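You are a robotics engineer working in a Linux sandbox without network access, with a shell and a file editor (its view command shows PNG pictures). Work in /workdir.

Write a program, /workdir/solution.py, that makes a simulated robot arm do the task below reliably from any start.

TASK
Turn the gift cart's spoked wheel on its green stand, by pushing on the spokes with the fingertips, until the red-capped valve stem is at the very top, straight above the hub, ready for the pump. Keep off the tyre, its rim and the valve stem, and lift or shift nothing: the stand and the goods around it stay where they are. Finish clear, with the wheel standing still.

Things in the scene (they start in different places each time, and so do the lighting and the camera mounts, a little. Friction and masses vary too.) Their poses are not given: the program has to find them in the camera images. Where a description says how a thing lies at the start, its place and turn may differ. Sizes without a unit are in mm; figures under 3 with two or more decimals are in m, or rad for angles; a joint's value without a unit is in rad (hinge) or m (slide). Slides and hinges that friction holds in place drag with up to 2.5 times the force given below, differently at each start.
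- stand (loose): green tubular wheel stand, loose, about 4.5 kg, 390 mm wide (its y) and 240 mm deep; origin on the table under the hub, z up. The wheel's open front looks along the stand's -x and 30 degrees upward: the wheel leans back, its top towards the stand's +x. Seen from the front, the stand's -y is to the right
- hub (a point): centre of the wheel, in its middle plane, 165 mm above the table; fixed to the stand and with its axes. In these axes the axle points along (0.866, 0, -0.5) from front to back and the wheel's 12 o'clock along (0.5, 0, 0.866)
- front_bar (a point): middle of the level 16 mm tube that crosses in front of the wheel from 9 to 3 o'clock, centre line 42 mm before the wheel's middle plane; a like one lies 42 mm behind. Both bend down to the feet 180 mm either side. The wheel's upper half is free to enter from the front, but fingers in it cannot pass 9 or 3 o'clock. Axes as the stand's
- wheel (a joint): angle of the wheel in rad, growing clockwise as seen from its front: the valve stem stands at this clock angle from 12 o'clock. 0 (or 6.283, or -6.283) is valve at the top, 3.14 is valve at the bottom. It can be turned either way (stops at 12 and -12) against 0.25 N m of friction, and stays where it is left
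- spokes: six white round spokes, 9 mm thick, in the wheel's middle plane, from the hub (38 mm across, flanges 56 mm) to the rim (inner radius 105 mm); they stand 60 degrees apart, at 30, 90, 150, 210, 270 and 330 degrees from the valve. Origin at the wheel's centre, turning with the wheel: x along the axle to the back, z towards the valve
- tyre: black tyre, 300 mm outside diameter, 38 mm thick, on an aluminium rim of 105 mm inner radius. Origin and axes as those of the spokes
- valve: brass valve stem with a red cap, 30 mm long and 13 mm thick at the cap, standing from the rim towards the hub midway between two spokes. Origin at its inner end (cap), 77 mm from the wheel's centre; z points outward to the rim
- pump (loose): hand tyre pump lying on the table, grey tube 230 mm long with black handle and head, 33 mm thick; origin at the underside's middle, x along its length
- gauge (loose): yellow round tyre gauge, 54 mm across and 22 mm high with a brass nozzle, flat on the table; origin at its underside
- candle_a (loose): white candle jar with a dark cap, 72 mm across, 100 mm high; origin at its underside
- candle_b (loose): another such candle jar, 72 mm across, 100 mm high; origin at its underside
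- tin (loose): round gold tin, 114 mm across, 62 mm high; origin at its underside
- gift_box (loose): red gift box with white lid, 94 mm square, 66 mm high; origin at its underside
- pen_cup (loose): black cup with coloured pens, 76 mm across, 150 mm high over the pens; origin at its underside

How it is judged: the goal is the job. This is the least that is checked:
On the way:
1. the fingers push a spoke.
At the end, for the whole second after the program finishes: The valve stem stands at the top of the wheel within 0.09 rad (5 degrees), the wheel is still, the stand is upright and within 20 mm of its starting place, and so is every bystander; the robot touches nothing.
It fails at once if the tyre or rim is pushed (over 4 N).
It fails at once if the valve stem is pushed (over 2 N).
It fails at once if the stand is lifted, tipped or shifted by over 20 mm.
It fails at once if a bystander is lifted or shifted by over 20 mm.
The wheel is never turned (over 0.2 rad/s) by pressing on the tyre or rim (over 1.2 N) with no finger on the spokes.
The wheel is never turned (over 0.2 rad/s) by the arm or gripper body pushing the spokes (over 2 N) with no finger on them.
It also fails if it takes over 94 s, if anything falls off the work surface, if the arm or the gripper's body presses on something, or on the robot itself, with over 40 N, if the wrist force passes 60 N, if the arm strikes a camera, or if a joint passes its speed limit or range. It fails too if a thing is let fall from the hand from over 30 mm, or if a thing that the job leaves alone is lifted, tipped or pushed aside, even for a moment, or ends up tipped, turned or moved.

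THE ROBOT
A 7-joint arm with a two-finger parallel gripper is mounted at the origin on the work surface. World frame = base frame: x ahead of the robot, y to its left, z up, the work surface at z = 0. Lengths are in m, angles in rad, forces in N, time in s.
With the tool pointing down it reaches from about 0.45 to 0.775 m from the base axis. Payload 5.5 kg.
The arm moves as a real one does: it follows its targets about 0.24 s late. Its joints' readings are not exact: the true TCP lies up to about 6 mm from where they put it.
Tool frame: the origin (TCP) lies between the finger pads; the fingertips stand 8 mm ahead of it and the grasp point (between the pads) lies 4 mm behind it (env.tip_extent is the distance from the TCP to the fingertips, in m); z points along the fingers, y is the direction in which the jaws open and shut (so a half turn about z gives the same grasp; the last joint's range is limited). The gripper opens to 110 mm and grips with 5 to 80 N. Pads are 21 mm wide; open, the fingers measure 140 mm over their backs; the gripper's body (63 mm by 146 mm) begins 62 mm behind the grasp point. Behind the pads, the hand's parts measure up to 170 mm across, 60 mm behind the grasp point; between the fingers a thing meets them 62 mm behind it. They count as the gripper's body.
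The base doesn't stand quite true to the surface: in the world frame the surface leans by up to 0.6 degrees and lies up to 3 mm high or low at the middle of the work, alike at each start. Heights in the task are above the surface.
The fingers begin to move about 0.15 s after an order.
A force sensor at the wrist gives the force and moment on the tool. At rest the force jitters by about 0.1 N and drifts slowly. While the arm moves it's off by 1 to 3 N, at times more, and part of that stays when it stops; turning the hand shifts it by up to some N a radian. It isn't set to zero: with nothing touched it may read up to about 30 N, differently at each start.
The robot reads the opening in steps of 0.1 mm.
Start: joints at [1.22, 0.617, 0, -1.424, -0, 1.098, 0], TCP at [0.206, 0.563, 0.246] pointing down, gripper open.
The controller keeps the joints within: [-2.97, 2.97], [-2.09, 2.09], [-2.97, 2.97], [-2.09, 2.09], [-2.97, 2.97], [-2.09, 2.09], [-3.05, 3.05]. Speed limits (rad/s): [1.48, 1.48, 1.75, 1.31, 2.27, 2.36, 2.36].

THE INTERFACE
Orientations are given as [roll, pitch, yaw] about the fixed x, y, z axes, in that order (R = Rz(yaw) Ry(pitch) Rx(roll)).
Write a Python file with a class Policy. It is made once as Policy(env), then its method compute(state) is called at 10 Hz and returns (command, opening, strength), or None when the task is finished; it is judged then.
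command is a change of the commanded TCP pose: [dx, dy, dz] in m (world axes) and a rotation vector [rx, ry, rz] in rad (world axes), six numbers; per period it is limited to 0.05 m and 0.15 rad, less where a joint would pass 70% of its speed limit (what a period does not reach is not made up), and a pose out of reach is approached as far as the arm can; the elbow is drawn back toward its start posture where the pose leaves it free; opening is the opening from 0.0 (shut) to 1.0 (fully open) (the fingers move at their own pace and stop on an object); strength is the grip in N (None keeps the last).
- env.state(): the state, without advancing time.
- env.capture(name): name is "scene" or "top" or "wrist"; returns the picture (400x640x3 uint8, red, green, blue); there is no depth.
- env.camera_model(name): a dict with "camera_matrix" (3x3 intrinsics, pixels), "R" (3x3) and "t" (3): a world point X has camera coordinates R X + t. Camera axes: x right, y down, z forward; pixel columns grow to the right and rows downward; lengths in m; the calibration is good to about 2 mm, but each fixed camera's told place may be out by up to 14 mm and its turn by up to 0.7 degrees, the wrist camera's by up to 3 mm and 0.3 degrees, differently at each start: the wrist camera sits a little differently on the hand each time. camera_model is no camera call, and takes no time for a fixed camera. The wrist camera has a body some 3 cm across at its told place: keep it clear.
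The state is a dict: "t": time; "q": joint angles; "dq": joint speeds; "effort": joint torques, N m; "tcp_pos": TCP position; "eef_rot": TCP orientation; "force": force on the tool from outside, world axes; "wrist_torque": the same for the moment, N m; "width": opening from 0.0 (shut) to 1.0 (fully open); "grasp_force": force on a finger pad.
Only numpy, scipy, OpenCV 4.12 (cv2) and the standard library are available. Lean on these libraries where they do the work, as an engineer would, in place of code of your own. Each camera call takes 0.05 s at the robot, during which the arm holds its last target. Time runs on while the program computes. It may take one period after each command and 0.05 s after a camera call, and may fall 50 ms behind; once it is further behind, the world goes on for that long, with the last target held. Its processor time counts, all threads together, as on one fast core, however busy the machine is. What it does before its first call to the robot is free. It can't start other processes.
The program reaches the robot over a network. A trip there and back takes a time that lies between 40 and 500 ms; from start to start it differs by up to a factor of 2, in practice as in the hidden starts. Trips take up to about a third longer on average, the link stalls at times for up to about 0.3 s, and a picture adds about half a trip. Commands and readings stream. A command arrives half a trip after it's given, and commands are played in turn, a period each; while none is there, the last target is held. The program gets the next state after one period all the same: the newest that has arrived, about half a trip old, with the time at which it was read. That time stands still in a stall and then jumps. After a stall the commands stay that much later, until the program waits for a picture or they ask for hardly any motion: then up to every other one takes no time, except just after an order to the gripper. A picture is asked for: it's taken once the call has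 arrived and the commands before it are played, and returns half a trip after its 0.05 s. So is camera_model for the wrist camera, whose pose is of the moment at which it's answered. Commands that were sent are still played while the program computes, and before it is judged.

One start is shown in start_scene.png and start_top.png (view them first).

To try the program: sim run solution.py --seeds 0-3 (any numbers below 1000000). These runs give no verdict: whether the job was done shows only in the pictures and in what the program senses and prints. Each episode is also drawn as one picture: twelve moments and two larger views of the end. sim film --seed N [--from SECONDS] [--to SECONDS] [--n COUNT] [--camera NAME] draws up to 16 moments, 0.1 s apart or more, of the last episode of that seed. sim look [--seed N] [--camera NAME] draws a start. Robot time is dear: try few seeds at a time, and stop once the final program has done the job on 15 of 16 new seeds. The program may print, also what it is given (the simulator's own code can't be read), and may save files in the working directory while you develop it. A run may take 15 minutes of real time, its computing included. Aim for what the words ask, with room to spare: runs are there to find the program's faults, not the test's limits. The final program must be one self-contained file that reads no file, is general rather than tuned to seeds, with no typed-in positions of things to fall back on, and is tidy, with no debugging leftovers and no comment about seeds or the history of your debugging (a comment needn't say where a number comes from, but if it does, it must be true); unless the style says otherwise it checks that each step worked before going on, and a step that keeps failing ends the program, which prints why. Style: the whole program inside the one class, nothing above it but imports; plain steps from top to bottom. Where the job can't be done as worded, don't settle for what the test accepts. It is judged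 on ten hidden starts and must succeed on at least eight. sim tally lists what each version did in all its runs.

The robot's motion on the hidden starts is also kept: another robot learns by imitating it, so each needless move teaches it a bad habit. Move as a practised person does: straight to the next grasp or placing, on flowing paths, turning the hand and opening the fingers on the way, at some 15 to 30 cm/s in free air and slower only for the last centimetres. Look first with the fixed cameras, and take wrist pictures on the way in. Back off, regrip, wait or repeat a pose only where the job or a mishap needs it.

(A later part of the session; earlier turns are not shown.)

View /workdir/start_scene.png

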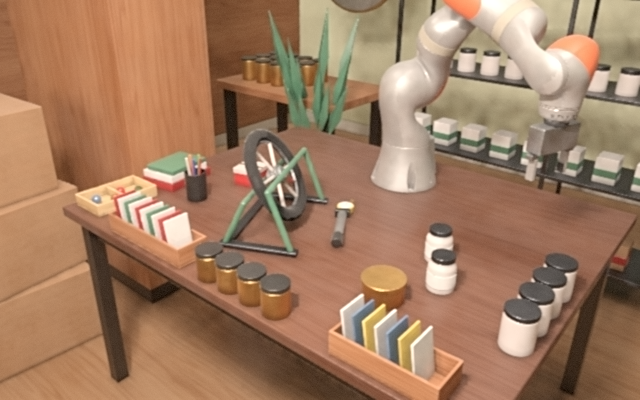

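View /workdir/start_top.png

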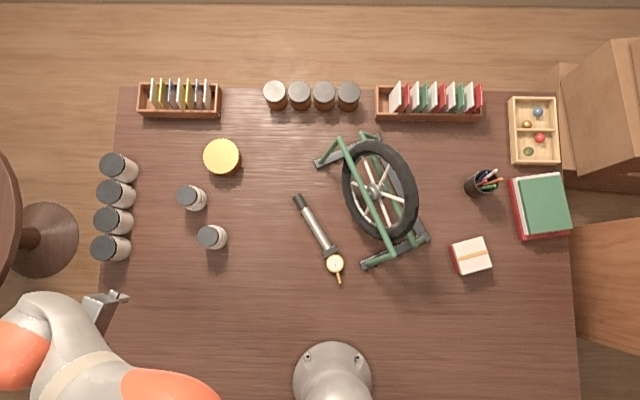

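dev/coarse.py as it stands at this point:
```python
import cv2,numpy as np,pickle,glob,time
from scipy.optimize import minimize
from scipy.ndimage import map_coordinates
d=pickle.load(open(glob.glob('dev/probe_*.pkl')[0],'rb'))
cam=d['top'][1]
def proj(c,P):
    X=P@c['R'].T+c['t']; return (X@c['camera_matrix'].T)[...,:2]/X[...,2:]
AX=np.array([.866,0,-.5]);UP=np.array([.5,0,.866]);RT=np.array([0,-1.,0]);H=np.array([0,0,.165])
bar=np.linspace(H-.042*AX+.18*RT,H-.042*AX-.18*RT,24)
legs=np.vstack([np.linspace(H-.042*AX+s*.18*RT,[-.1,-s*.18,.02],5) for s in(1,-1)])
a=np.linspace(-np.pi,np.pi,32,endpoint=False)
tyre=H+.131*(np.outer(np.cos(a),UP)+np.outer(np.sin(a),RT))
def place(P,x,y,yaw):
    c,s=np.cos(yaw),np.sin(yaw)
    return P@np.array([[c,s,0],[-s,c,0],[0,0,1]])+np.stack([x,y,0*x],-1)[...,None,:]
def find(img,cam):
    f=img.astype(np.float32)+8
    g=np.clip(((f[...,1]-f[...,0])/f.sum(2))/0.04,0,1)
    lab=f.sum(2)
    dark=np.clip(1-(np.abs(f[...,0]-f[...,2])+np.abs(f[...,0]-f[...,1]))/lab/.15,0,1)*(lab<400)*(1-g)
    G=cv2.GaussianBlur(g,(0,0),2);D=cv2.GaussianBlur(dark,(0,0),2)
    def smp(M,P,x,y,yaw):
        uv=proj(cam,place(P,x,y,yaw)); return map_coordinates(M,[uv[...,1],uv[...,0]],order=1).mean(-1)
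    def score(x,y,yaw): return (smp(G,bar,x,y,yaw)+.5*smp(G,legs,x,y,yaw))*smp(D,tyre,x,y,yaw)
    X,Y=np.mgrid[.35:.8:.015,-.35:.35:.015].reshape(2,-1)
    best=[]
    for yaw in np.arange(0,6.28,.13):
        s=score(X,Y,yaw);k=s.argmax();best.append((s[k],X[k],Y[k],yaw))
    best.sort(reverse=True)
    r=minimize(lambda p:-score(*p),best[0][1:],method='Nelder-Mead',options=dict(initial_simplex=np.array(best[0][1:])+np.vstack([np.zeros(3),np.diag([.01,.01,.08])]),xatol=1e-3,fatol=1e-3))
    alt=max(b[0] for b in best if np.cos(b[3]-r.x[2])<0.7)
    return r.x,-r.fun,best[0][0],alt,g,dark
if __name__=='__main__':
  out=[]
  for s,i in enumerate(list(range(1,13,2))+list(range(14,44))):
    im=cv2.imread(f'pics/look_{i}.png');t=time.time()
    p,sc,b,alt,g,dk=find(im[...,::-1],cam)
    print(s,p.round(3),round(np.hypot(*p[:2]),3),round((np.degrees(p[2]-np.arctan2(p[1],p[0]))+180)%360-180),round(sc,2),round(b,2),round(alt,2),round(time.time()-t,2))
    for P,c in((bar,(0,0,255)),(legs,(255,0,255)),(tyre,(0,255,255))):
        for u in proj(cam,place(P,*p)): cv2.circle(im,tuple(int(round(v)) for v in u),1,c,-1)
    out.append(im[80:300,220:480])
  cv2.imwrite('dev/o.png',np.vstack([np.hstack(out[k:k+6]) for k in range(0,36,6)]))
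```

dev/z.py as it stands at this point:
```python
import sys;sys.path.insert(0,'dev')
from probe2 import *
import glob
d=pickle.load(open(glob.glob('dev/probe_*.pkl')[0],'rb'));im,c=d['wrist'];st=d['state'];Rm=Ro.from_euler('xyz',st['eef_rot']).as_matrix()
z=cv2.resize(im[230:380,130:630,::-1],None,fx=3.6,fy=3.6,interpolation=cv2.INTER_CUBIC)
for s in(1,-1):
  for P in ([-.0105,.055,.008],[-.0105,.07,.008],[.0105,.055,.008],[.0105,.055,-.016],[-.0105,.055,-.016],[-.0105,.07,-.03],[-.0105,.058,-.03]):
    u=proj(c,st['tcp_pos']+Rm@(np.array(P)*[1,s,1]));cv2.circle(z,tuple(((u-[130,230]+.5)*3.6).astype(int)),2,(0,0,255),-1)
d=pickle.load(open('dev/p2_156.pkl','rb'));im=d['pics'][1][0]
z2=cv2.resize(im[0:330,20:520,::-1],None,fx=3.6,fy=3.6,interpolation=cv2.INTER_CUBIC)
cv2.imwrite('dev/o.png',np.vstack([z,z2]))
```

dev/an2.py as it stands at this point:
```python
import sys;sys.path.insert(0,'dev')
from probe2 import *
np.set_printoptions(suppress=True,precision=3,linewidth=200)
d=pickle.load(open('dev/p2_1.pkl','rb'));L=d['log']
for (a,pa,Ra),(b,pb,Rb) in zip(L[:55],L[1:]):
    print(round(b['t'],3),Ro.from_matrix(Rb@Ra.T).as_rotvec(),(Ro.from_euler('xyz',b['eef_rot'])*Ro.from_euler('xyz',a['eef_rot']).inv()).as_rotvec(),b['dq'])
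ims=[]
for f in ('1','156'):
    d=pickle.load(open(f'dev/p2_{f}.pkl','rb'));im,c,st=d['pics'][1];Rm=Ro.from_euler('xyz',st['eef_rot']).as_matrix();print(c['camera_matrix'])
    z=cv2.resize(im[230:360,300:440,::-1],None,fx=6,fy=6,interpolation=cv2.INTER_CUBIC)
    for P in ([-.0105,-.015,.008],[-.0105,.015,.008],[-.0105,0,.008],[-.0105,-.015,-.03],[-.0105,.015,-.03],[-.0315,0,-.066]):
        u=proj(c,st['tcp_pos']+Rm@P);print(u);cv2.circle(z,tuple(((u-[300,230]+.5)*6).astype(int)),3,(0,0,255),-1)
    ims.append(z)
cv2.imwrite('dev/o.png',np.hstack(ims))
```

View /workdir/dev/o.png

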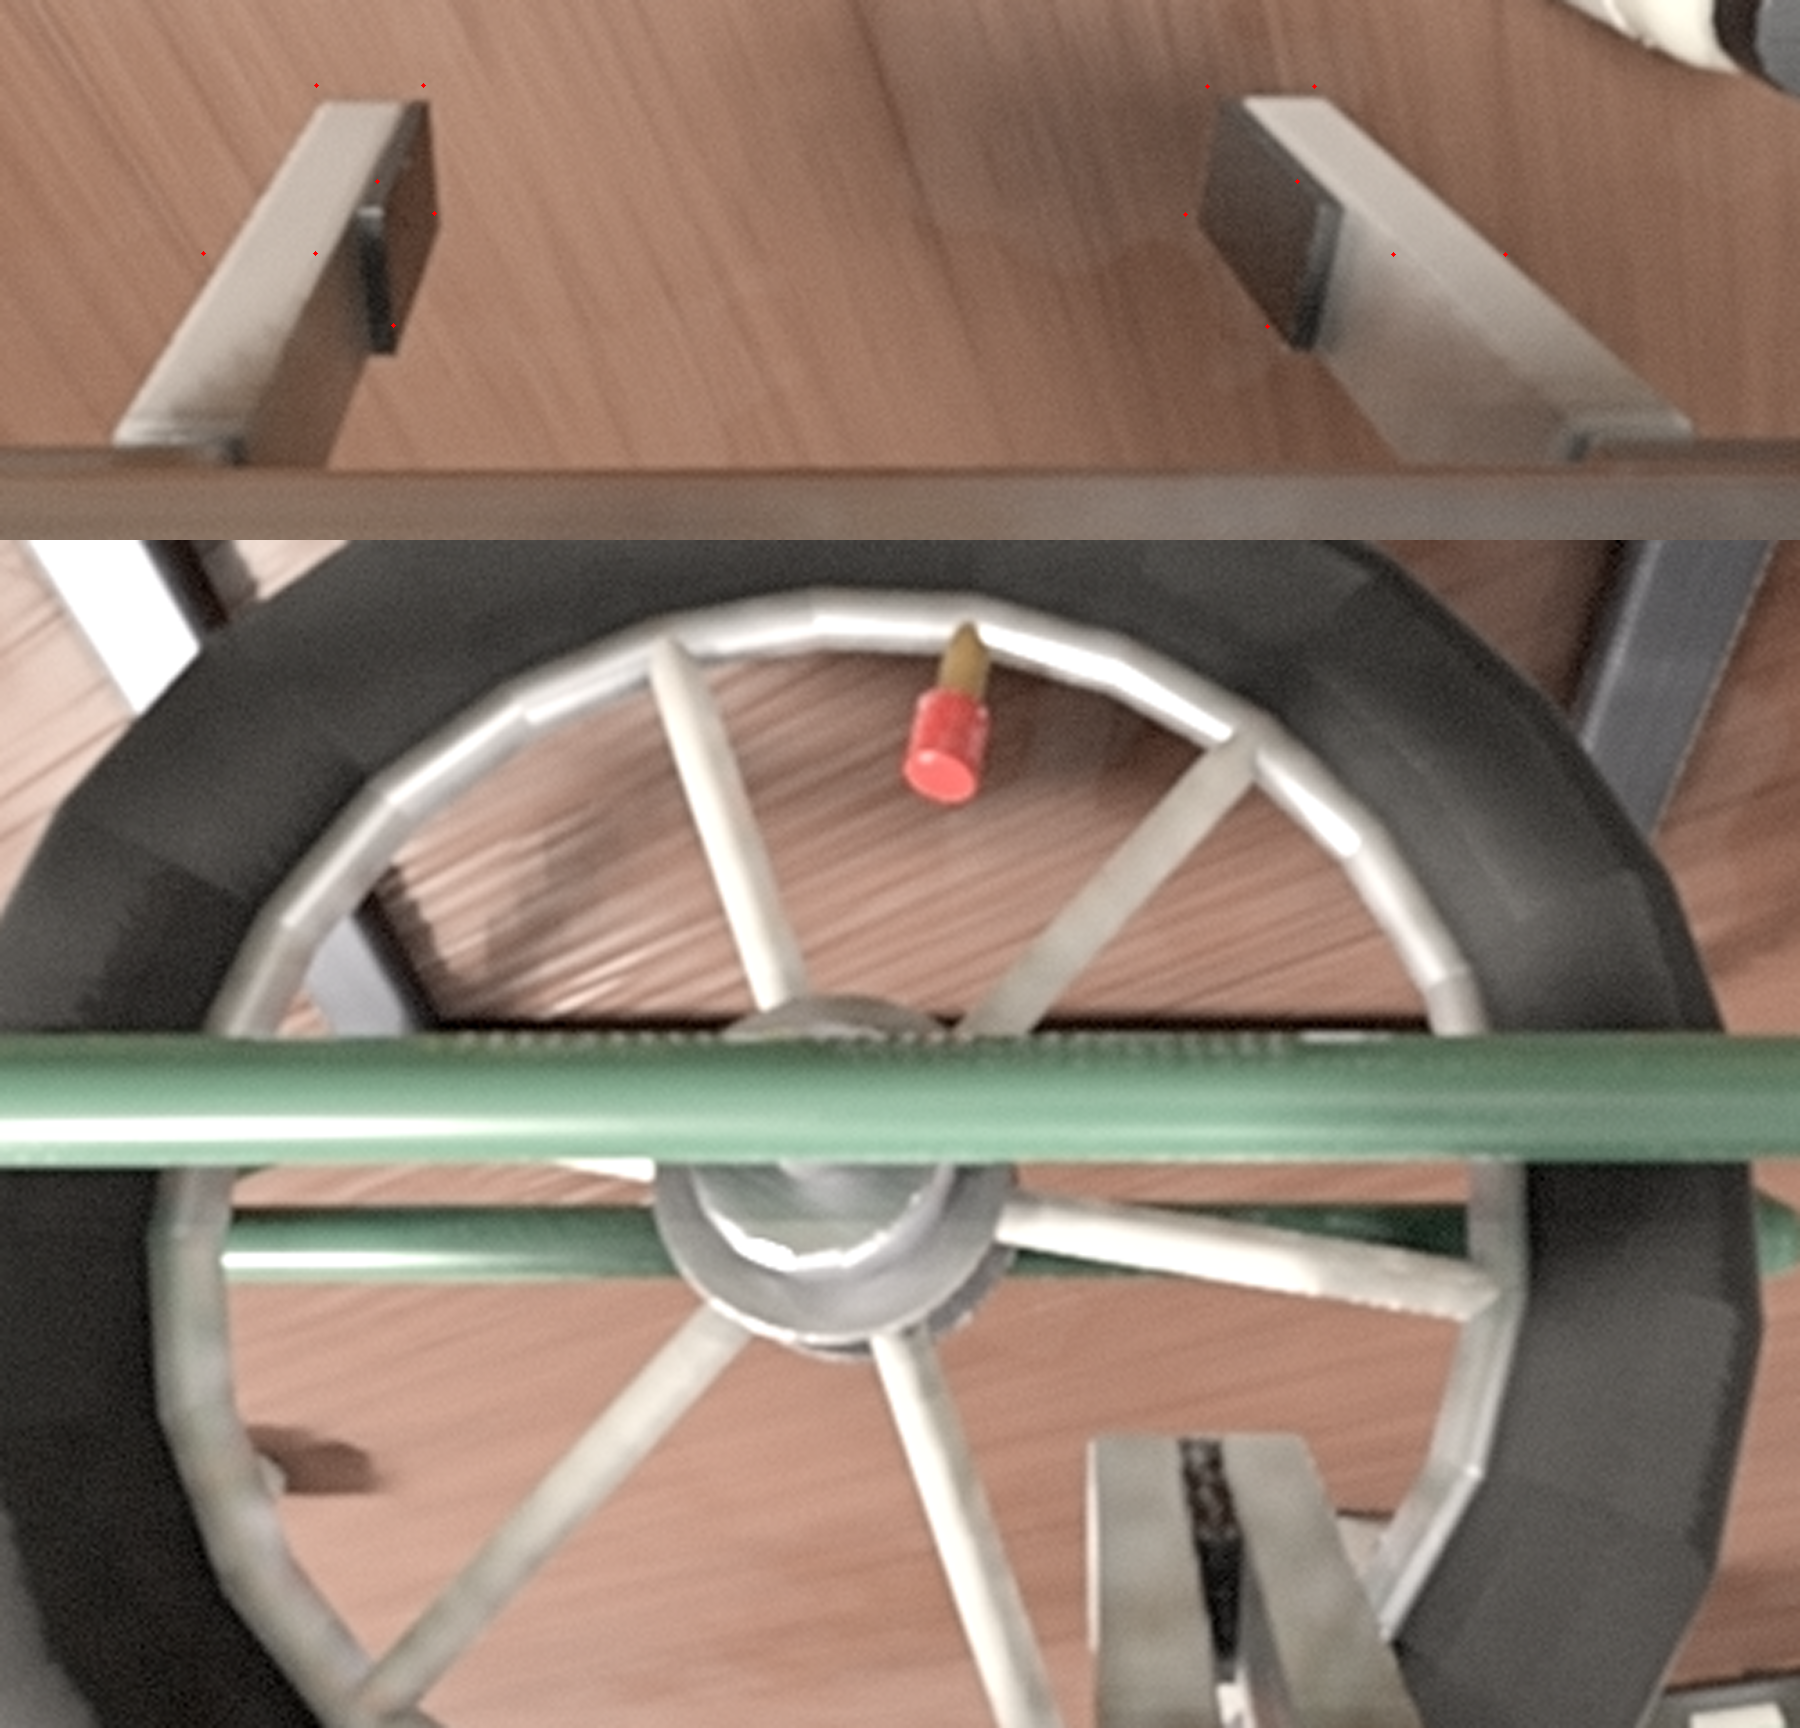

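```bash
cd /workdir; cat > solution.py <<'E'
import itertools

import cv2
import numpy as np
from scipy.ndimage import map_coordinates
from scipy.optimize import least_squares, minimize
from scipy.spatial.transform import Rotation


class Policy:
    """Turns the spoked wheel with the shut fingers until its valve is at the top.

    Wheel frame: origin at the hub, x to 3 o'clock, y to 12 o'clock, z out of the front.
    Clock angles grow clockwise. A stand pose is (hub x, y, z, yaw, two small leans).
    A hand orientation is a matrix in the wheel frame. Units: m, rad, s, N.
    """

    HUB_HEIGHT = 0.165
    WHEEL_AXES = np.array([[0, -1, 0], [0.5, 0, 0.75 ** 0.5], [-0.75 ** 0.5, 0, 0.5]]).T
    BAR_ENDS = np.array([[-0.18, 0, 0.042], [0.18, 0, 0.042]])
    BAR_R, SPOKE_R, TYRE_R = 0.008, 0.0045, 0.019    # tube radii
    TYRE_RING = 0.131                                # radius of the tyre's centre line
    SEAM = (0.1140, 0.0080)                          # where rim meets tyre: radius, z
    SECTOR = np.pi / 3

    # Boxes (low corner, high corner) in the tool frame.
    FINGERS = np.array([[-0.0105, -0.015, -0.066], [0.0105, 0.015, 0.008]])
    BODY = np.array([[-0.0315, -0.073, -0.14], [0.0315, 0.073, -0.066]])
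    WRIST = np.array([[-0.11, -0.06, -0.33], [0.06, 0.06, -0.11]])   # with its camera

    PUSH_RADIUS = 0.068        # the fingers' circle, between hub flange and rim
    VIEW_BACK, CLEAR_BACK, STRAIGHT = 0.10, 0.07, 0.042   # distances back along the fingers
    FREE_SPEED, NEAR_SPEED, ENTRY_SPEED, PUSH_SPEED = 0.28, 0.16, 0.07, 0.09
    ENTRY_FORCE, PUSH_FORCE = 9.0, 24.0
    TOLERANCE = np.radians(2.8)
    MAX_STROKES, MAX_TIME = 7, 80.0

    def __init__(self, env):
        self.env = env
        self.state = None
        self.arc = np.radians(np.arange(-77, 78, 7))
        self.hands = [self.hand_orientation(*np.radians(c)) for c in
                      itertools.product((26, 30, 34, 38), (0, -10, 10, -20, 20))]
        self.arc_points = np.array([self.finger_point(h, self.arc) for h in self.hands])
        self.arc_room = np.array([self.clearance(p, h, (self.FINGERS, self.BODY))
                                  for p, h in zip(self.arc_points, self.hands)])
        self.steps = self.job()

    def compute(self, state):
        self.state = state
        try:
            command = next(self.steps, None)
        except RuntimeError as why:
            print("Stopped:", why)
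            return None
        return None if command is None else (command, 0.0, 20.0)

    # ------------------------------------------------------------------ the job

    def job(self):
        # 1. Find the stand from above, and the wrist camera's true place on the hand.
        self.pos, self.rot = self.tool_pose()
        self.stand = self.find_stand()
        self.calibrate_wrist_camera()

        # 2. Swing over to the wheel's front, shutting the fingers, and measure the wheel.
        yield from self.swing_to(*self.choose_view())
        self.valve = None
        yield from self.look()

        # 3. Push a spoke round the upper half, come out and measure, until the valve is up.
        for _ in range(self.MAX_STROKES):
            if abs(self.valve) < self.TOLERANCE or self.state["t"] > self.MAX_TIME:
                break
            hand, start, end, goal = self.plan_stroke(self.valve)
            pushed = yield from self.push(hand, start, end)
            yield from self.withdraw(self.plan_stroke(goal) if pushed and goal else None)
            self.valve = goal if pushed else None
            yield from self.look()

        if abs(self.valve) >= self.TOLERANCE:
            raise RuntimeError(f"the valve is still {np.degrees(self.valve):.1f} deg from the top")
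        print(f"Done: the valve is {np.degrees(self.valve):.1f} deg from the top.")

    def look(self):
        """Measure stand and valve from the wrist; if unsure, look again from a little higher."""
        red = []
        for attempt in range(3):
            if attempt:
                hub, axes = self.frame(self.stand)
                aside = self.pos + axes @ [0, 0.03, 0.01]
                yield from self.follow(np.linspace(self.pos, aside, 10), self.rot, self.NEAR_SPEED)
            yield from self.settle()
            image, camera = self.env.capture("wrist"), self.wrist_camera()
            fit = self.fit_wheel(image, camera, self.stand)
            if fit is None:
                continue
            self.stand, phase = fit
            red.append((image, camera, self.stand))
            gaps = phase + self.SECTOR * np.arange(6)
            score = sum(self.valve_score(*view, gaps) for view in red)
            if self.valve is not None:
                score += 0.3 * (np.abs(self.wrap(gaps - self.valve)) < 0.2)
            second, best = np.sort(score)[-2:]
            if best - second > 0.2:
                self.valve = self.wrap(gaps[score.argmax()])
                return
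        raise RuntimeError("the wheel and its valve cannot be made out from the wrist")

    def push(self, hand, start, end):
        """Enter at clock angle start and sweep to end. False if something was in the way."""
        hub, axes = self.frame(self.stand)
        rot = axes @ hand
        out = -rot[:, 2]
        arc = hub + self.finger_point(hand, np.linspace(start, end, 60)) @ axes.T
        mouth = arc[0] + self.STRAIGHT * out
        corner = mouth + 0.5 * max(0.0, (self.pos - mouth) @ out) * out
        path = np.vstack([self.curve(self.pos, corner, mouth, 30),
                          np.linspace(mouth, arc[0], 15)[1:], arc[1:]])
        speed = np.r_[np.full(30, self.NEAR_SPEED), np.full(14, self.ENTRY_SPEED),
                      np.full(59, self.PUSH_SPEED)]
        speed[-4:] *= 0.4
        rots = self.turning(self.rot, rot, np.minimum(np.arange(len(path)) / 24, 1))
        rest_force = self.state["force"]
        for command in itertools.chain(self.follow(path, rots, speed), [np.zeros(6)] * 2):
            force = self.state["force"] - rest_force
            entering = (self.state["tcp_pos"] - arc[0]) @ out > 0.008 and \
                np.linalg.norm(np.cross(self.state["tcp_pos"] - arc[0], out)) < 0.006
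            if np.linalg.norm(force) > (self.ENTRY_FORCE if entering else self.PUSH_FORCE):
                print(f"Met {np.linalg.norm(force):.0f} N: coming out to look again.")
                here = self.state["tcp_pos"]
                yield from self.follow(np.linspace(self.pos, here, 10), self.rot, self.NEAR_SPEED)
                return False
            yield command
        return True

    def withdraw(self, next_stroke):
        """Draw the fingers straight out, and on to the front of the next gap if there is one."""
        out = -self.rot[:, 2]
        mouth, clear = self.pos + self.STRAIGHT * out, self.pos + self.CLEAR_BACK * out
        goal, rot = clear, self.rot
        if next_stroke:
            hand, start = next_stroke[:2]
            hub, axes = self.frame(self.stand)
            rot = axes @ hand
            goal = hub + axes @ self.finger_point(hand, start) - self.CLEAR_BACK * rot[:, 2]
        path = np.vstack([np.linspace(self.pos, mouth, 15)[:-1], self.curve(mouth, clear, goal, 30)])
        speed = np.interp(np.arange(len(path)), [0, 14], [0.04, self.NEAR_SPEED])
        share = np.r_[np.zeros(14), np.linspace(0, 1, 30)]
        yield from self.follow(path, self.turning(self.rot, rot, share), speed)

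    def swing_to(self, pos, rot):
        """One sweep of the joints to a pose, arched just enough to clear the wheel."""
        u = np.linspace(0, 1, 70)
        first, last = self.joints(self.pos, self.rot), self.joints(pos, rot)
        flat, rots = self.forward(first + np.outer(1 - (1 - u) ** 2, last - first))
        flat += np.outer(1 - u, self.pos - flat[0])
        hub, axes = self.frame(self.stand)
        for lift in np.arange(0, 0.5, 0.04):
            path = flat + np.outer(2 * u * (1 - u), [0, 0, lift])
            room = self.clearance((path - hub) @ axes, axes.T @ rots,
                                  (self.FINGERS, self.BODY, self.WRIST))
            if room.min() > min(0.05, room[-1] - 0.005) and path[:, 2].min() > 0.21:
                break
        else:
            raise RuntimeError("there is no clear way to the wheel's front")
        yield from self.follow(path, rots, self.FREE_SPEED)

    # ------------------------------------------------------------------ planning

    def choose_view(self):
        """A reachable pose before the wheel, the hand already turned as the strokes need it."""
        hub, axes = self.frame(self.stand)
        options = []
        for hand, points, room in zip(self.hands, self.arc_points, self.arc_room):
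            rot = axes @ hand
            stroke_cost = self.room_cost(room).max() + \
                self.joint_cost(self.joints(hub + points @ axes.T, rot)).mean()
            for side, height in itertools.product((0, -0.03, 0.03), (0, 0.03, 0.06)):
                pos = hub + axes @ [side, height, 0] - self.VIEW_BACK * rot[:, 2]
                cost = self.joint_cost(self.joints(pos, rot)) + 10 * (abs(side) + height)
                options.append((cost + 0.5 * stroke_cost, pos, rot))
        return min(options, key=lambda option: option[0])[1:]

    def plan_stroke(self, valve):
        """The next stroke: (hand, fingers' start and end angle, valve angle after it).

        Angles are counted in the direction of turning. The last stroke takes the spoke
        90 deg ahead of the valve down to the bar's level, so the fingers never share a
        gap with the valve. Where the arm cannot reach the whole upper half, the strokes
        are shorter or the wheel goes the other way round.
        """
        hub, axes = self.frame(self.stand)
        options = []
        for hand, points, room in zip(self.hands, self.arc_points, self.arc_room):
            rot = axes @ hand
            inside = hub + points @ axes.T
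            q = self.joints(np.array([inside, inside - self.CLEAR_BACK * rot[:, 2]]), rot)
            q[..., 6] = self.state["q"][6] + self.wrap(q[..., 6] - self.state["q"][6])
            arc_cost = self.joint_cost(q).max(0) + self.room_cost(room)
            turn = Rotation.from_matrix(rot @ self.rot.T).magnitude()
            for sense, earliest in itertools.product((1, -1), np.radians([-72, -40, -8])):
                left = (-sense * valve) % (2 * np.pi)
                last_gap = self.SECTOR - left
                ahead = max(0, int(np.ceil((earliest - last_gap) / self.SECTOR)))
                if ahead > 4:
                    continue
                start = last_gap + ahead * self.SECTOR
                spoke_end = np.pi / 2
                if ahead:
                    handover = max(earliest + np.radians(36), np.radians(-10))
                    spoke_end = min(spoke_end, handover + ahead * self.SECTOR)
                after = left - (spoke_end - start - self.SECTOR / 2)
                first = min(start, max(earliest, self.SECTOR - after))
                cost = arc_cost[sense * self.arc > first - 0.06].max() + left + ahead + 3 * turn
                end = self.finger_angle(hand, sense * spoke_end, sense)
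                options.append((cost, hand, sense * start, end, -sense * after if ahead else 0.0))
        cost, *stroke = min(options, key=lambda option: option[0])
        if cost > 40:
            raise RuntimeError("the arm cannot reach into the wheel where it stands")
        return stroke

    @staticmethod
    def room_cost(room):
        return (np.maximum(0, 0.015 - room) / 0.005) ** 2

    @staticmethod
    def joint_cost(q):
        """Penalty for an elbow folded or stretched, and a wrist straight or near its limits."""
        q = np.degrees(q)
        excess = [(-q[..., 3] - 114) / 2, (q[..., 3] + 40) / 8, (q[..., 5] - 112) / 3,
                  (14 - q[..., 5]) / 6, (np.abs(q[..., 6]) - 160) / 10]
        return (np.maximum(0, excess) ** 2).sum(0) + 20 * (q[..., 3] < -119)

    @staticmethod
    def hand_orientation(tilt, spin):
        """Fingers tilted down from the axle, camera below them, the whole spun about the axle."""
        square_on = np.array([[0, 1, 0], [1, 0, 0], [0, 0, -1]])
        return Rotation.from_euler("ZX", [spin, -tilt]).as_matrix() @ square_on

    def finger_point(self, hand, angle):
        """The TCP with the fingers through the spokes' plane, the tips 9 mm past any contact."""
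        tilt = np.arccos(-hand[2, 2])
        return self.PUSH_RADIUS * self.radial(angle) + (0.001 + 0.015 * np.tan(tilt)) * hand[:, 2]

    def finger_angle(self, hand, spoke, sense):
        """The fingers' clock angle when they just touch the spoke from behind."""
        normal = np.cross(hand[:, 2], self.radial(spoke))
        normal /= np.linalg.norm(normal)
        gap = np.abs(normal @ hand[:, :2]) @ self.FINGERS[1, :2] + self.SPOKE_R
        gap /= abs(normal @ self.radial(spoke + np.pi / 2))
        return spoke - sense * np.arcsin(gap / self.PUSH_RADIUS)

    def clearance(self, points, hands, boxes):
        """Distance of the hand from tyre, rim and front bar, at poses in the wheel frame."""
        ring = self.radial(np.linspace(-np.pi, np.pi, 90))
        centres = np.vstack([self.TYRE_RING * ring, 0.114 * ring, np.linspace(*self.BAR_ENDS, 60)])
        radii = np.repeat([self.TYRE_R, 0.009, self.BAR_R], [90, 90, 60])
        local = (centres - points[:, None]) @ hands
        gaps = [np.linalg.norm(local - np.clip(local, *box), axis=-1) - radii for box in boxes]
        return np.min(gaps, axis=(0, 2))

    # ------------------------------------------------------------------ motion

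    def follow(self, path, rots, speed):
        """Commands along a dense path, within the speed limits, easing in and out."""
        rots = np.broadcast_to(rots, (len(path), 3, 3))
        turns = Rotation.from_matrix(rots)
        seconds = np.max([
            np.linalg.norm(np.diff(path, axis=0), axis=1) / np.broadcast_to(speed, len(path))[1:],
            (turns[1:] * turns[:-1].inv()).magnitude() / 1.35,
            np.abs(np.diff(self.joints(path, rots)[:, :4], axis=0)).max(1) / 0.75], axis=0)
        clock = np.r_[0, np.cumsum(seconds + 1e-6)]
        ramp = int(np.clip(np.max(speed) * 22, 3, 6))
        count = int(np.ceil(clock[-1] / 0.1))
        times = np.cumsum(np.convolve(np.full(count, clock[-1] / count), np.full(ramp, 1 / ramp)))
        for index in np.interp(times, clock, np.arange(len(path))):
            i = min(int(index), len(path) - 2)
            pos = path[i] + (index - i) * (path[i + 1] - path[i])
            rot = self.turning(rots[i], rots[i + 1], [index - i])[0]
            command = np.r_[pos - self.pos, Rotation.from_matrix(rot @ self.rot.T).as_rotvec()]
            self.pos, self.rot = pos, rot
            yield command

    def settle(self):
        """Hold until the tool has all but stopped, so that a picture and the pose read agree."""
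        for _ in range(25):
            before = self.state
            yield np.zeros(6)
            elapsed = self.state["t"] - before["t"]
            moved = np.linalg.norm(self.state["tcp_pos"] - before["tcp_pos"])
            if elapsed > 0 and moved < 0.02 * elapsed:
                if np.linalg.norm(self.state["tcp_pos"] - self.pos) < 0.005:
                    return
        self.pos, self.rot = self.tool_pose()

    def tool_pose(self):
        state = self.env.state()
        return np.array(state["tcp_pos"]), Rotation.from_euler("xyz", state["eef_rot"]).as_matrix()

    @staticmethod
    def joints(pos, rot):
        """The arm's joint angles for tool poses, with the elbow straight up."""
        wrist = pos - 0.276 * rot[..., 2] - [0, 0, 0.36]
        reach = np.linalg.norm(wrist, axis=-1)
        bend = np.arccos(np.clip((reach ** 2 - 0.42 ** 2 - 0.4 ** 2) / (2 * 0.42 * 0.4), -1, 1))
        base = np.arctan2(wrist[..., 1], wrist[..., 0])
        shoulder = np.arccos(wrist[..., 2] / reach) - \
            np.arctan2(0.4 * np.sin(bend), 0.42 + 0.4 * np.cos(bend))
        forearm = Rotation.from_euler("ZY", np.c_[base.ravel(), (shoulder + bend).ravel()])
        last = (forearm.inv() * Rotation.from_matrix(rot)).as_euler("ZYZ").reshape(*base.shape, 3)
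        return np.concatenate([np.stack([base, shoulder, 0 * base, -bend], -1), last], -1)

    @staticmethod
    def forward(q):
        """Tool poses for rows of joint angles, with the elbow straight up."""
        upper = Rotation.from_euler("ZY", q[:, :2])
        forearm = Rotation.from_euler("ZY", np.c_[q[:, 0], q[:, 1] - q[:, 3]])
        tool = forearm * Rotation.from_euler("ZYZ", q[:, 4:])
        pos = upper.apply([0, 0, 0.42]) + forearm.apply([0, 0, 0.4]) + tool.apply([0, 0, 0.276])
        return pos + [0, 0, 0.36], tool.as_matrix()

    # ------------------------------------------------------------------ vision

    def find_stand(self):
        """Search the top picture for the green front bar and legs across a dark tyre."""
        camera = self.env.camera_model("top")
        u, v = self.project(camera, np.mgrid[0.3:0.8:0.02, -0.4:0.4:0.02, 0:1].reshape(3, -1).T).T
        bar = np.linspace(*self.BAR_ENDS, 20)
        legs = np.vstack([np.linspace(end, end + [0, -0.16, -0.025], 5) for end in self.BAR_ENDS])
        tyre = self.TYRE_RING * self.radial(np.linspace(-np.pi, np.pi, 24, endpoint=False))
        places = np.mgrid[0.33:0.82:0.016, -0.36:0.36:0.016].reshape(2, -1).T

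        for _ in range(3):
            log = np.log(cv2.GaussianBlur(self.env.capture("top"), (0, 0), 0.7) + np.float32(8))
            log -= np.median([self.sample(log[..., c], np.c_[u, v]) for c in range(3)], axis=1)
            red, green, blue = np.moveaxis(log, 2, 0)   # relative to the table's colour
            tube = np.clip((2 * green - red - blue - 0.16) / 0.13, 0, 1) * \
                np.clip((green - red - 0.13) / 0.08, 0, 1)
            rubber = np.clip((green - red - 0.05) / 0.1, 0, 1) * \
                np.clip((0.15 - log.mean(2)) / 0.2, 0, 1) * (1 - tube)
            tube, rubber = cv2.GaussianBlur(tube, (0, 0), 2), cv2.GaussianBlur(rubber, (0, 0), 2)

            def match(xy, yaw):
                hub = np.insert(xy, 2, self.HUB_HEIGHT, axis=-1)[..., None, :]
                axes = self.frame([0, 0, 0, yaw, 0, 0])[1]
                on_bar, on_legs, on_tyre = (
                    self.sample(feature, self.project(camera, hub + part @ axes.T)).mean(-1)
                    for feature, part in ((tube, bar), (tube, legs), (rubber, tyre)))
                return (on_bar + 0.5 * on_legs) * on_tyre

            yaws = np.linspace(-np.pi, np.pi, 44, endpoint=False)
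            scores = np.array([match(places, yaw) for yaw in yaws])
            i, j = np.unravel_index(scores.argmax(), scores.shape)
            best = self.polish(lambda p: match(p[:2], p[2]), [*places[j], yaws[i]], [0.01, 0.01, 0.08])
            if match(best[:2], best[2]) > 0.06:
                return np.array([*best[:2], self.HUB_HEIGHT, best[2], 0, 0])
        raise RuntimeError("the stand is not to be seen from above")

    def calibrate_wrist_camera(self):
        """Shift the camera's told place until the open fingers' outlines fit its picture."""
        told = self.env.camera_model("wrist")
        pos, rot = self.tool_pose()
        self.mount = {"camera_matrix": told["camera_matrix"], "R": told["R"] @ rot,
                      "t": told["R"] @ pos + told["t"]}
        image = cv2.GaussianBlur(self.env.capture("wrist").astype(np.float32), (0, 0), 1.0)
        slope_u, slope_v = np.gradient(image, axis=1), np.gradient(image, axis=0)
        inner = 0.055 * self.state["width"]
        x, y, z = self.FINGERS[1]
        outline = np.array([[-x, inner + y, -0.04], [-x, inner + y, z], [-x, inner, z],
                            [x, inner, z], [x, inner, -0.018]])
        edges = []
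        for side in (1, -1):
            for ends in zip(outline[:-1] * [1, side, 1], outline[1:] * [1, side, 1]):
                du, dv = np.subtract(*self.project(self.mount, np.array(ends)))
                slope = np.linalg.norm(slope_u * dv - slope_v * du, axis=2) / np.hypot(du, dv)
                edges.append((np.sqrt(slope), np.linspace(*ends, 12)[1:-1]))

        def match(shift):
            return sum(self.sample(slope, self.project(self.mount, points - shift[..., None, :])).mean(-1)
                       for slope, points in edges)

        shifts = np.mgrid[-5:6, -5:6, -5:6].reshape(3, -1).T * 0.001
        shift = self.polish(match, shifts[match(shifts).argmax()], [0.0005] * 3)
        self.mount["t"] = self.mount["t"] - self.mount["R"] @ shift

    def wrist_camera(self):
        pos, rot = self.tool_pose()
        turn = self.mount["R"] @ rot.T
        return {**self.mount, "R": turn, "t": self.mount["t"] - turn @ pos}

    def fit_wheel(self, image, camera, stand):
        """Fit the wheel's outlines to a wrist picture: (stand pose, a gap's clock angle) or None."""
        image = cv2.GaussianBlur(image.astype(np.float32), (0, 0), 0.8)
        log = np.log(image + 20)
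        features = {"spoke": log[..., 2], "bar": 3 * (log[..., 1] - log[..., 0]), "tyre": -log[..., 0]}
        free = self.not_hand(image.shape)
        guess = self.find_spokes(log[..., 2], free, camera, stand)
        doubt = np.array([0.03, 0.03, 0.02, 0.1, 0.008, 0.008])

        for reach in (16, 10, 5, 3):
            hub, axes = self.frame(guess)
            offsets = np.arange(-reach, reach + 0.25, 0.5)
            points, normals, found, kinds = [], [], [], []
            for kind, edge, outward in self.outlines(camera, guess):
                uv = self.project(camera, hub + edge @ axes.T)
                normal = self.project(camera, hub + (edge + 1e-4 * outward) @ axes.T) - uv
                normal /= np.linalg.norm(normal, axis=1, keepdims=True)
                line = uv[:, None] + offsets[:, None] * normal[:, None]
                drop = self.sample(features[kind], line - normal[:, None]) - \
                    self.sample(features[kind], line + normal[:, None])
                good = (drop.max(1) > 0.06) & (self.sample(free, line).min(1) > 0.99)
                if kind != "bar":
                    good &= ~self.behind_bar(camera, guess, edge, 0.003)
                points.append(edge[good])
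                normals.append(normal[good])
                found.append(line[np.arange(len(line)), drop.argmax(1)][good])
                kinds += [kind] * good.sum()
            points, normals, found, kinds = *map(np.vstack, (points, normals, found)), np.array(kinds)
            if any((kinds == kind).sum() < 15 for kind in features):
                return None

            def misfit(p):
                hub, axes = self.frame(p)
                spun = points @ Rotation.from_euler("z", p[6] - guess[6]).as_matrix()
                world = hub + np.where((kinds == "bar")[:, None], points, spun) @ axes.T
                return ((self.project(camera, world) - found) * normals).sum(1)

            expected = np.r_[stand[:4], 0, 0]
            result = least_squares(lambda p: np.r_[misfit(p), (p[:6] - expected) / doubt], guess,
                                   loss="cauchy", f_scale=reach / 5, x_scale="jac", max_nfev=10)
            guess = result.x

        close = np.abs(result.fun[:-6]) < 1.5
        if min(close[kinds == kind].mean() for kind in features) < 0.5:
            return None
        return guess[:6], guess[6]

    def find_spokes(self, brightness, free, camera, stand):
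        """Slide and turn a six-armed star over the picture laid flat in the wheel's plane."""
        hub, axes = self.frame(stand)
        step, half = 0.002, 70
        y, x = np.mgrid[-half:half + 1, -half:half + 1] * step
        uv = self.project(camera, hub + np.stack([x, y, 0 * x], -1) @ axes.T)
        flat = self.sample(brightness, uv)
        ridges = cv2.morphologyEx(flat, cv2.MORPH_TOPHAT, cv2.getStructuringElement(cv2.MORPH_ELLIPSE, (9, 9)))
        ridges = np.minimum(ridges, 0.3) * self.sample(free, uv)
        options = []
        for phase in np.arange(0, self.SECTOR, self.SECTOR / 20):
            star = np.zeros((97, 97), np.float32)
            for arm in self.radial(phase + self.SECTOR * (np.arange(6) + 0.5))[:, :2] / step:
                inner, outer = np.rint(48 + np.outer([0.035, 0.092], arm)).astype(int).tolist()
                cv2.line(star, inner, outer, 1.0, 2)
            _, score, _, at = cv2.minMaxLoc(cv2.matchTemplate(ridges, star / star.sum(), cv2.TM_CCORR))
            options.append((score, at, phase))
        _, at, phase = max(options)
        return np.r_[hub + axes[:, :2] @ (np.array(at) + 48 - half) * step, stand[3:6], phase]

    def outlines(self, camera, pose):
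        """Points on the visible edges of spokes, bar and tyre: (kind, points, outward normals)."""
        eye = self.eye(camera, pose)

        def flank(centres, along, toward):
            normal = np.cross(along, centres - eye)
            normal /= np.linalg.norm(normal, axis=1, keepdims=True)
            return normal * np.sign((normal * toward).sum(1, keepdims=True))

        angles = np.repeat(pose[6] + self.SECTOR * (np.arange(6) + 0.5), 12)
        spokes = self.radial(angles) * np.tile(np.linspace(0.042, 0.095, 12), 6)[:, None]
        bar = np.linspace(*self.BAR_ENDS, 50)[3:-3]
        for side in (1, -1):
            normal = flank(spokes, spokes, side * self.radial(angles + np.pi / 2))
            yield "spoke", spokes + self.SPOKE_R * normal, normal
            normal = flank(bar, [1, 0, 0], [0, side, 0])
            yield "bar", bar + self.BAR_R * normal, normal

        angles = pose[6] + np.linspace(0, 2 * np.pi, 96, endpoint=False)
        ring, along = self.radial(angles), self.radial(angles + np.pi / 2)
        centres = self.TYRE_RING * ring
        normal = flank(centres, along, ring)
        yield "tyre", centres + self.TYRE_R * normal, normal
        seam = self.SEAM[0] * ring + [0, 0, self.SEAM[1]]
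        hidden = ((seam - centres) * (eye - seam)).sum(1, keepdims=True) < 0
        yield "tyre", np.where(hidden, centres - self.TYRE_R * normal, seam), -normal

    def valve_score(self, image, camera, stand, gaps):
        """How much redder the cap's place is than its surroundings, in each gap."""
        hub, axes = self.frame(stand)
        log = np.log(image + np.float32(20))
        redness = np.clip(log[..., 0] - log[..., 1:].max(2) - 0.3, 0, 0.5) / 0.5
        along, across = np.mgrid[0.079:0.088:4j, -0.003:0.003:3j].reshape(2, -1, 1, 1)

        def patch(inward, aside):
            points = (along - inward) * self.radial(gaps) + (across + aside) * self.radial(gaps + np.pi / 2)
            return self.sample(redness, self.project(camera, hub + points @ axes.T)).mean(0)

        return patch(0, 0) - 0.8 * np.mean([patch(0, 0.015), patch(0, -0.015), patch(0.02, 0)], axis=0)

    def not_hand(self, shape):
        """1 where the wrist picture is not covered by the shut fingers or the gripper's body."""
        free = np.ones(shape[:2], np.float32)
        margin = np.array([[-0.002], [0.002]])
        for box in (self.FINGERS + margin, self.BODY * [0.85, 1.5, 1]):
            corners = self.project(self.mount, np.array(list(itertools.product(*box.T))).clip([-1, -1, -0.1], 1))
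            cv2.fillConvexPoly(free, cv2.convexHull(corners.astype(np.int32)), 0)
        return free

    def behind_bar(self, camera, pose, points, margin):
        eye = self.eye(camera, pose)
        normal = np.cross([1, 0, 0], points - eye)
        distance = np.abs(normal @ (self.BAR_ENDS[0] - eye)) / np.linalg.norm(normal, axis=1)
        return distance < self.BAR_R + margin

    def eye(self, camera, pose):
        """The camera's place in the wheel frame."""
        hub, axes = self.frame(pose)
        return (-camera["R"].T @ camera["t"] - hub) @ axes

    # ------------------------------------------------------------------ small helpers

    def frame(self, stand):
        """The wheel frame's origin and axes in the world."""
        return np.asarray(stand[:3]), Rotation.from_euler("ZYX", stand[3:6]).as_matrix() @ self.WHEEL_AXES

    @staticmethod
    def radial(angle):
        return np.stack([np.sin(angle), np.cos(angle), np.zeros_like(angle)], -1)

    @staticmethod
    def wrap(angle):
        return (angle + np.pi) % (2 * np.pi) - np.pi

    @staticmethod
    def curve(start, corner, end, count):
        u = np.linspace(0, 1, count)[:, None]
        return (1 - u) ** 2 * start + 2 * u * (1 - u) * corner + u ** 2 * end

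    @staticmethod
    def turning(first, last, shares):
        whole = Rotation.from_matrix(last @ first.T).as_rotvec()
        return Rotation.from_rotvec(np.outer(shares, whole)).as_matrix() @ first

    @staticmethod
    def project(camera, points):
        pixels = (points @ camera["R"].T + camera["t"]) @ camera["camera_matrix"].T
        return pixels[..., :2] / pixels[..., 2:]

    @staticmethod
    def sample(feature, uv):
        return map_coordinates(feature, [uv[..., 1], uv[..., 0]], order=1)

    @staticmethod
    def polish(score, start, steps):
        """The nearby maximum of a score."""
        simplex = np.vstack([start, start + np.diag(steps)])
        options = {"initial_simplex": simplex, "xatol": min(steps) / 10, "fatol": np.inf}
        return minimize(lambda p: -score(p), start, method="Nelder-Mead", options=options).x
E
cat > dev/t1.py <<'E'
import sys;sys.path[:0]=['.','dev']
import numpy as np,cv2,pickle,glob,time
import solution
from solution import Policy,Rotation
np.set_printoptions(suppress=True,precision=4,linewidth=200)
d=pickle.load(open(glob.glob('dev/probe_*.pkl')[0],'rb'))
class E:
    def capture(s,n): return s.d[n][0]
    def camera_model(s,n): return s.d[n][1]
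    def state(s): return s.d['state']
e=E();e.d=d;P=Policy(e);P.state=d['state']
t=time.time();print(P.find_stand(),time.time()-t)
t=time.time();P.calibrate_wrist_camera();print(-P.mount['R'].T@P.mount['t']*1e3,time.time()-t)
def draw(P,im,cam,pose):
    z=cv2.resize(im[...,::-1],None,fx=1.5,fy=1.5,interpolation=cv2.INTER_CUBIC);hub,ax=P.frame(pose)
    for k,pts,n in P.outlines(cam,pose):
        for u in P.project(cam,hub+pts@ax.T): cv2.circle(z,tuple(np.rint((u+.5)*1.5-.5).astype(int).tolist()),1,(255,0,255),-1)
    cs,_=cv2.findContours(cv2.resize(P.not_hand(im.shape),None,fx=1.5,fy=1.5).astype(np.uint8),cv2.RETR_LIST,1);cv2.drawContours(z,cs,-1,(0,255,255))
    return z
cols=[]
for f in ('1','156'):
    d=pickle.load(open(f'dev/p2_{f}.pkl','rb'));x,y,yaw=d['pose'];o=[]
    for im,c,st in d['pics']:
        R=Rotation.from_euler('xyz',st['eef_rot']).as_matrix();P.mount={**c,'R':c['R']@R,'t':c['R']@st['tcp_pos']+c['t']}
        t=time.time();r=P.fit_wheel(im,c,np.array([x,y,.165,yaw,0,0]));t=time.time()-t
        if r is None: print('fail');o.append(draw(P,im,c,np.array([x,y,.165,yaw,0,0,0])));continue
        print(r[0],np.degrees(r[1]).round(2),round(t,2),P.valve_score(im,c,r[0],r[1]+np.arange(6)*np.pi/3))
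        o.append(draw(P,im,c,np.r_[r[0],r[1]]))
    cols.append(np.vstack(o))
cv2.imwrite('dev/o.png',np.hstack(cols))
E
python3 dev/t1.py
```

View /workdir/dev/o.png

```text
[ 0.6373 -0.0754  0.165   0.0468  0.      0.    ] 0.9747428894042969
[ -85.2337   19.3449 -128.1773] 0.7301592826843262
[ 0.5772  0.0162  0.1619  0.0256 -0.0046 -0.0066] 48.58 0.39 [ 0.1278  0.0407  0.      0.      0.     -0.0154]
[ 0.5798  0.0162  0.1611  0.0437 -0.0167  0.0165] 48.4 0.41 [ 0.      0.6845  0.     -0.0045  0.      0.    ]
[ 0.5758  0.0163  0.1639  0.0207 -0.007  -0.0079] 48.67 0.32 [-0.0042  0.6757  0.      0.     -0.0119  0.    ]
[ 0.5575 -0.0581  0.1594  2.7311 -0.013  -0.0032] 10.07 0.37 [0.     0.     0.     0.6731 0.     0.    ]
[ 0.5572 -0.0563  0.1594  2.7382 -0.0049  0.0031] 9.92 0.39 [0.     0.     0.     0.6318 0.0362 0.    ]
[ 0.5579 -0.06    0.161   2.7288 -0.021  -0.0179] 11.01 0.4 [ 0.     -0.0003  0.      0.7089  0.      0.    ]
```

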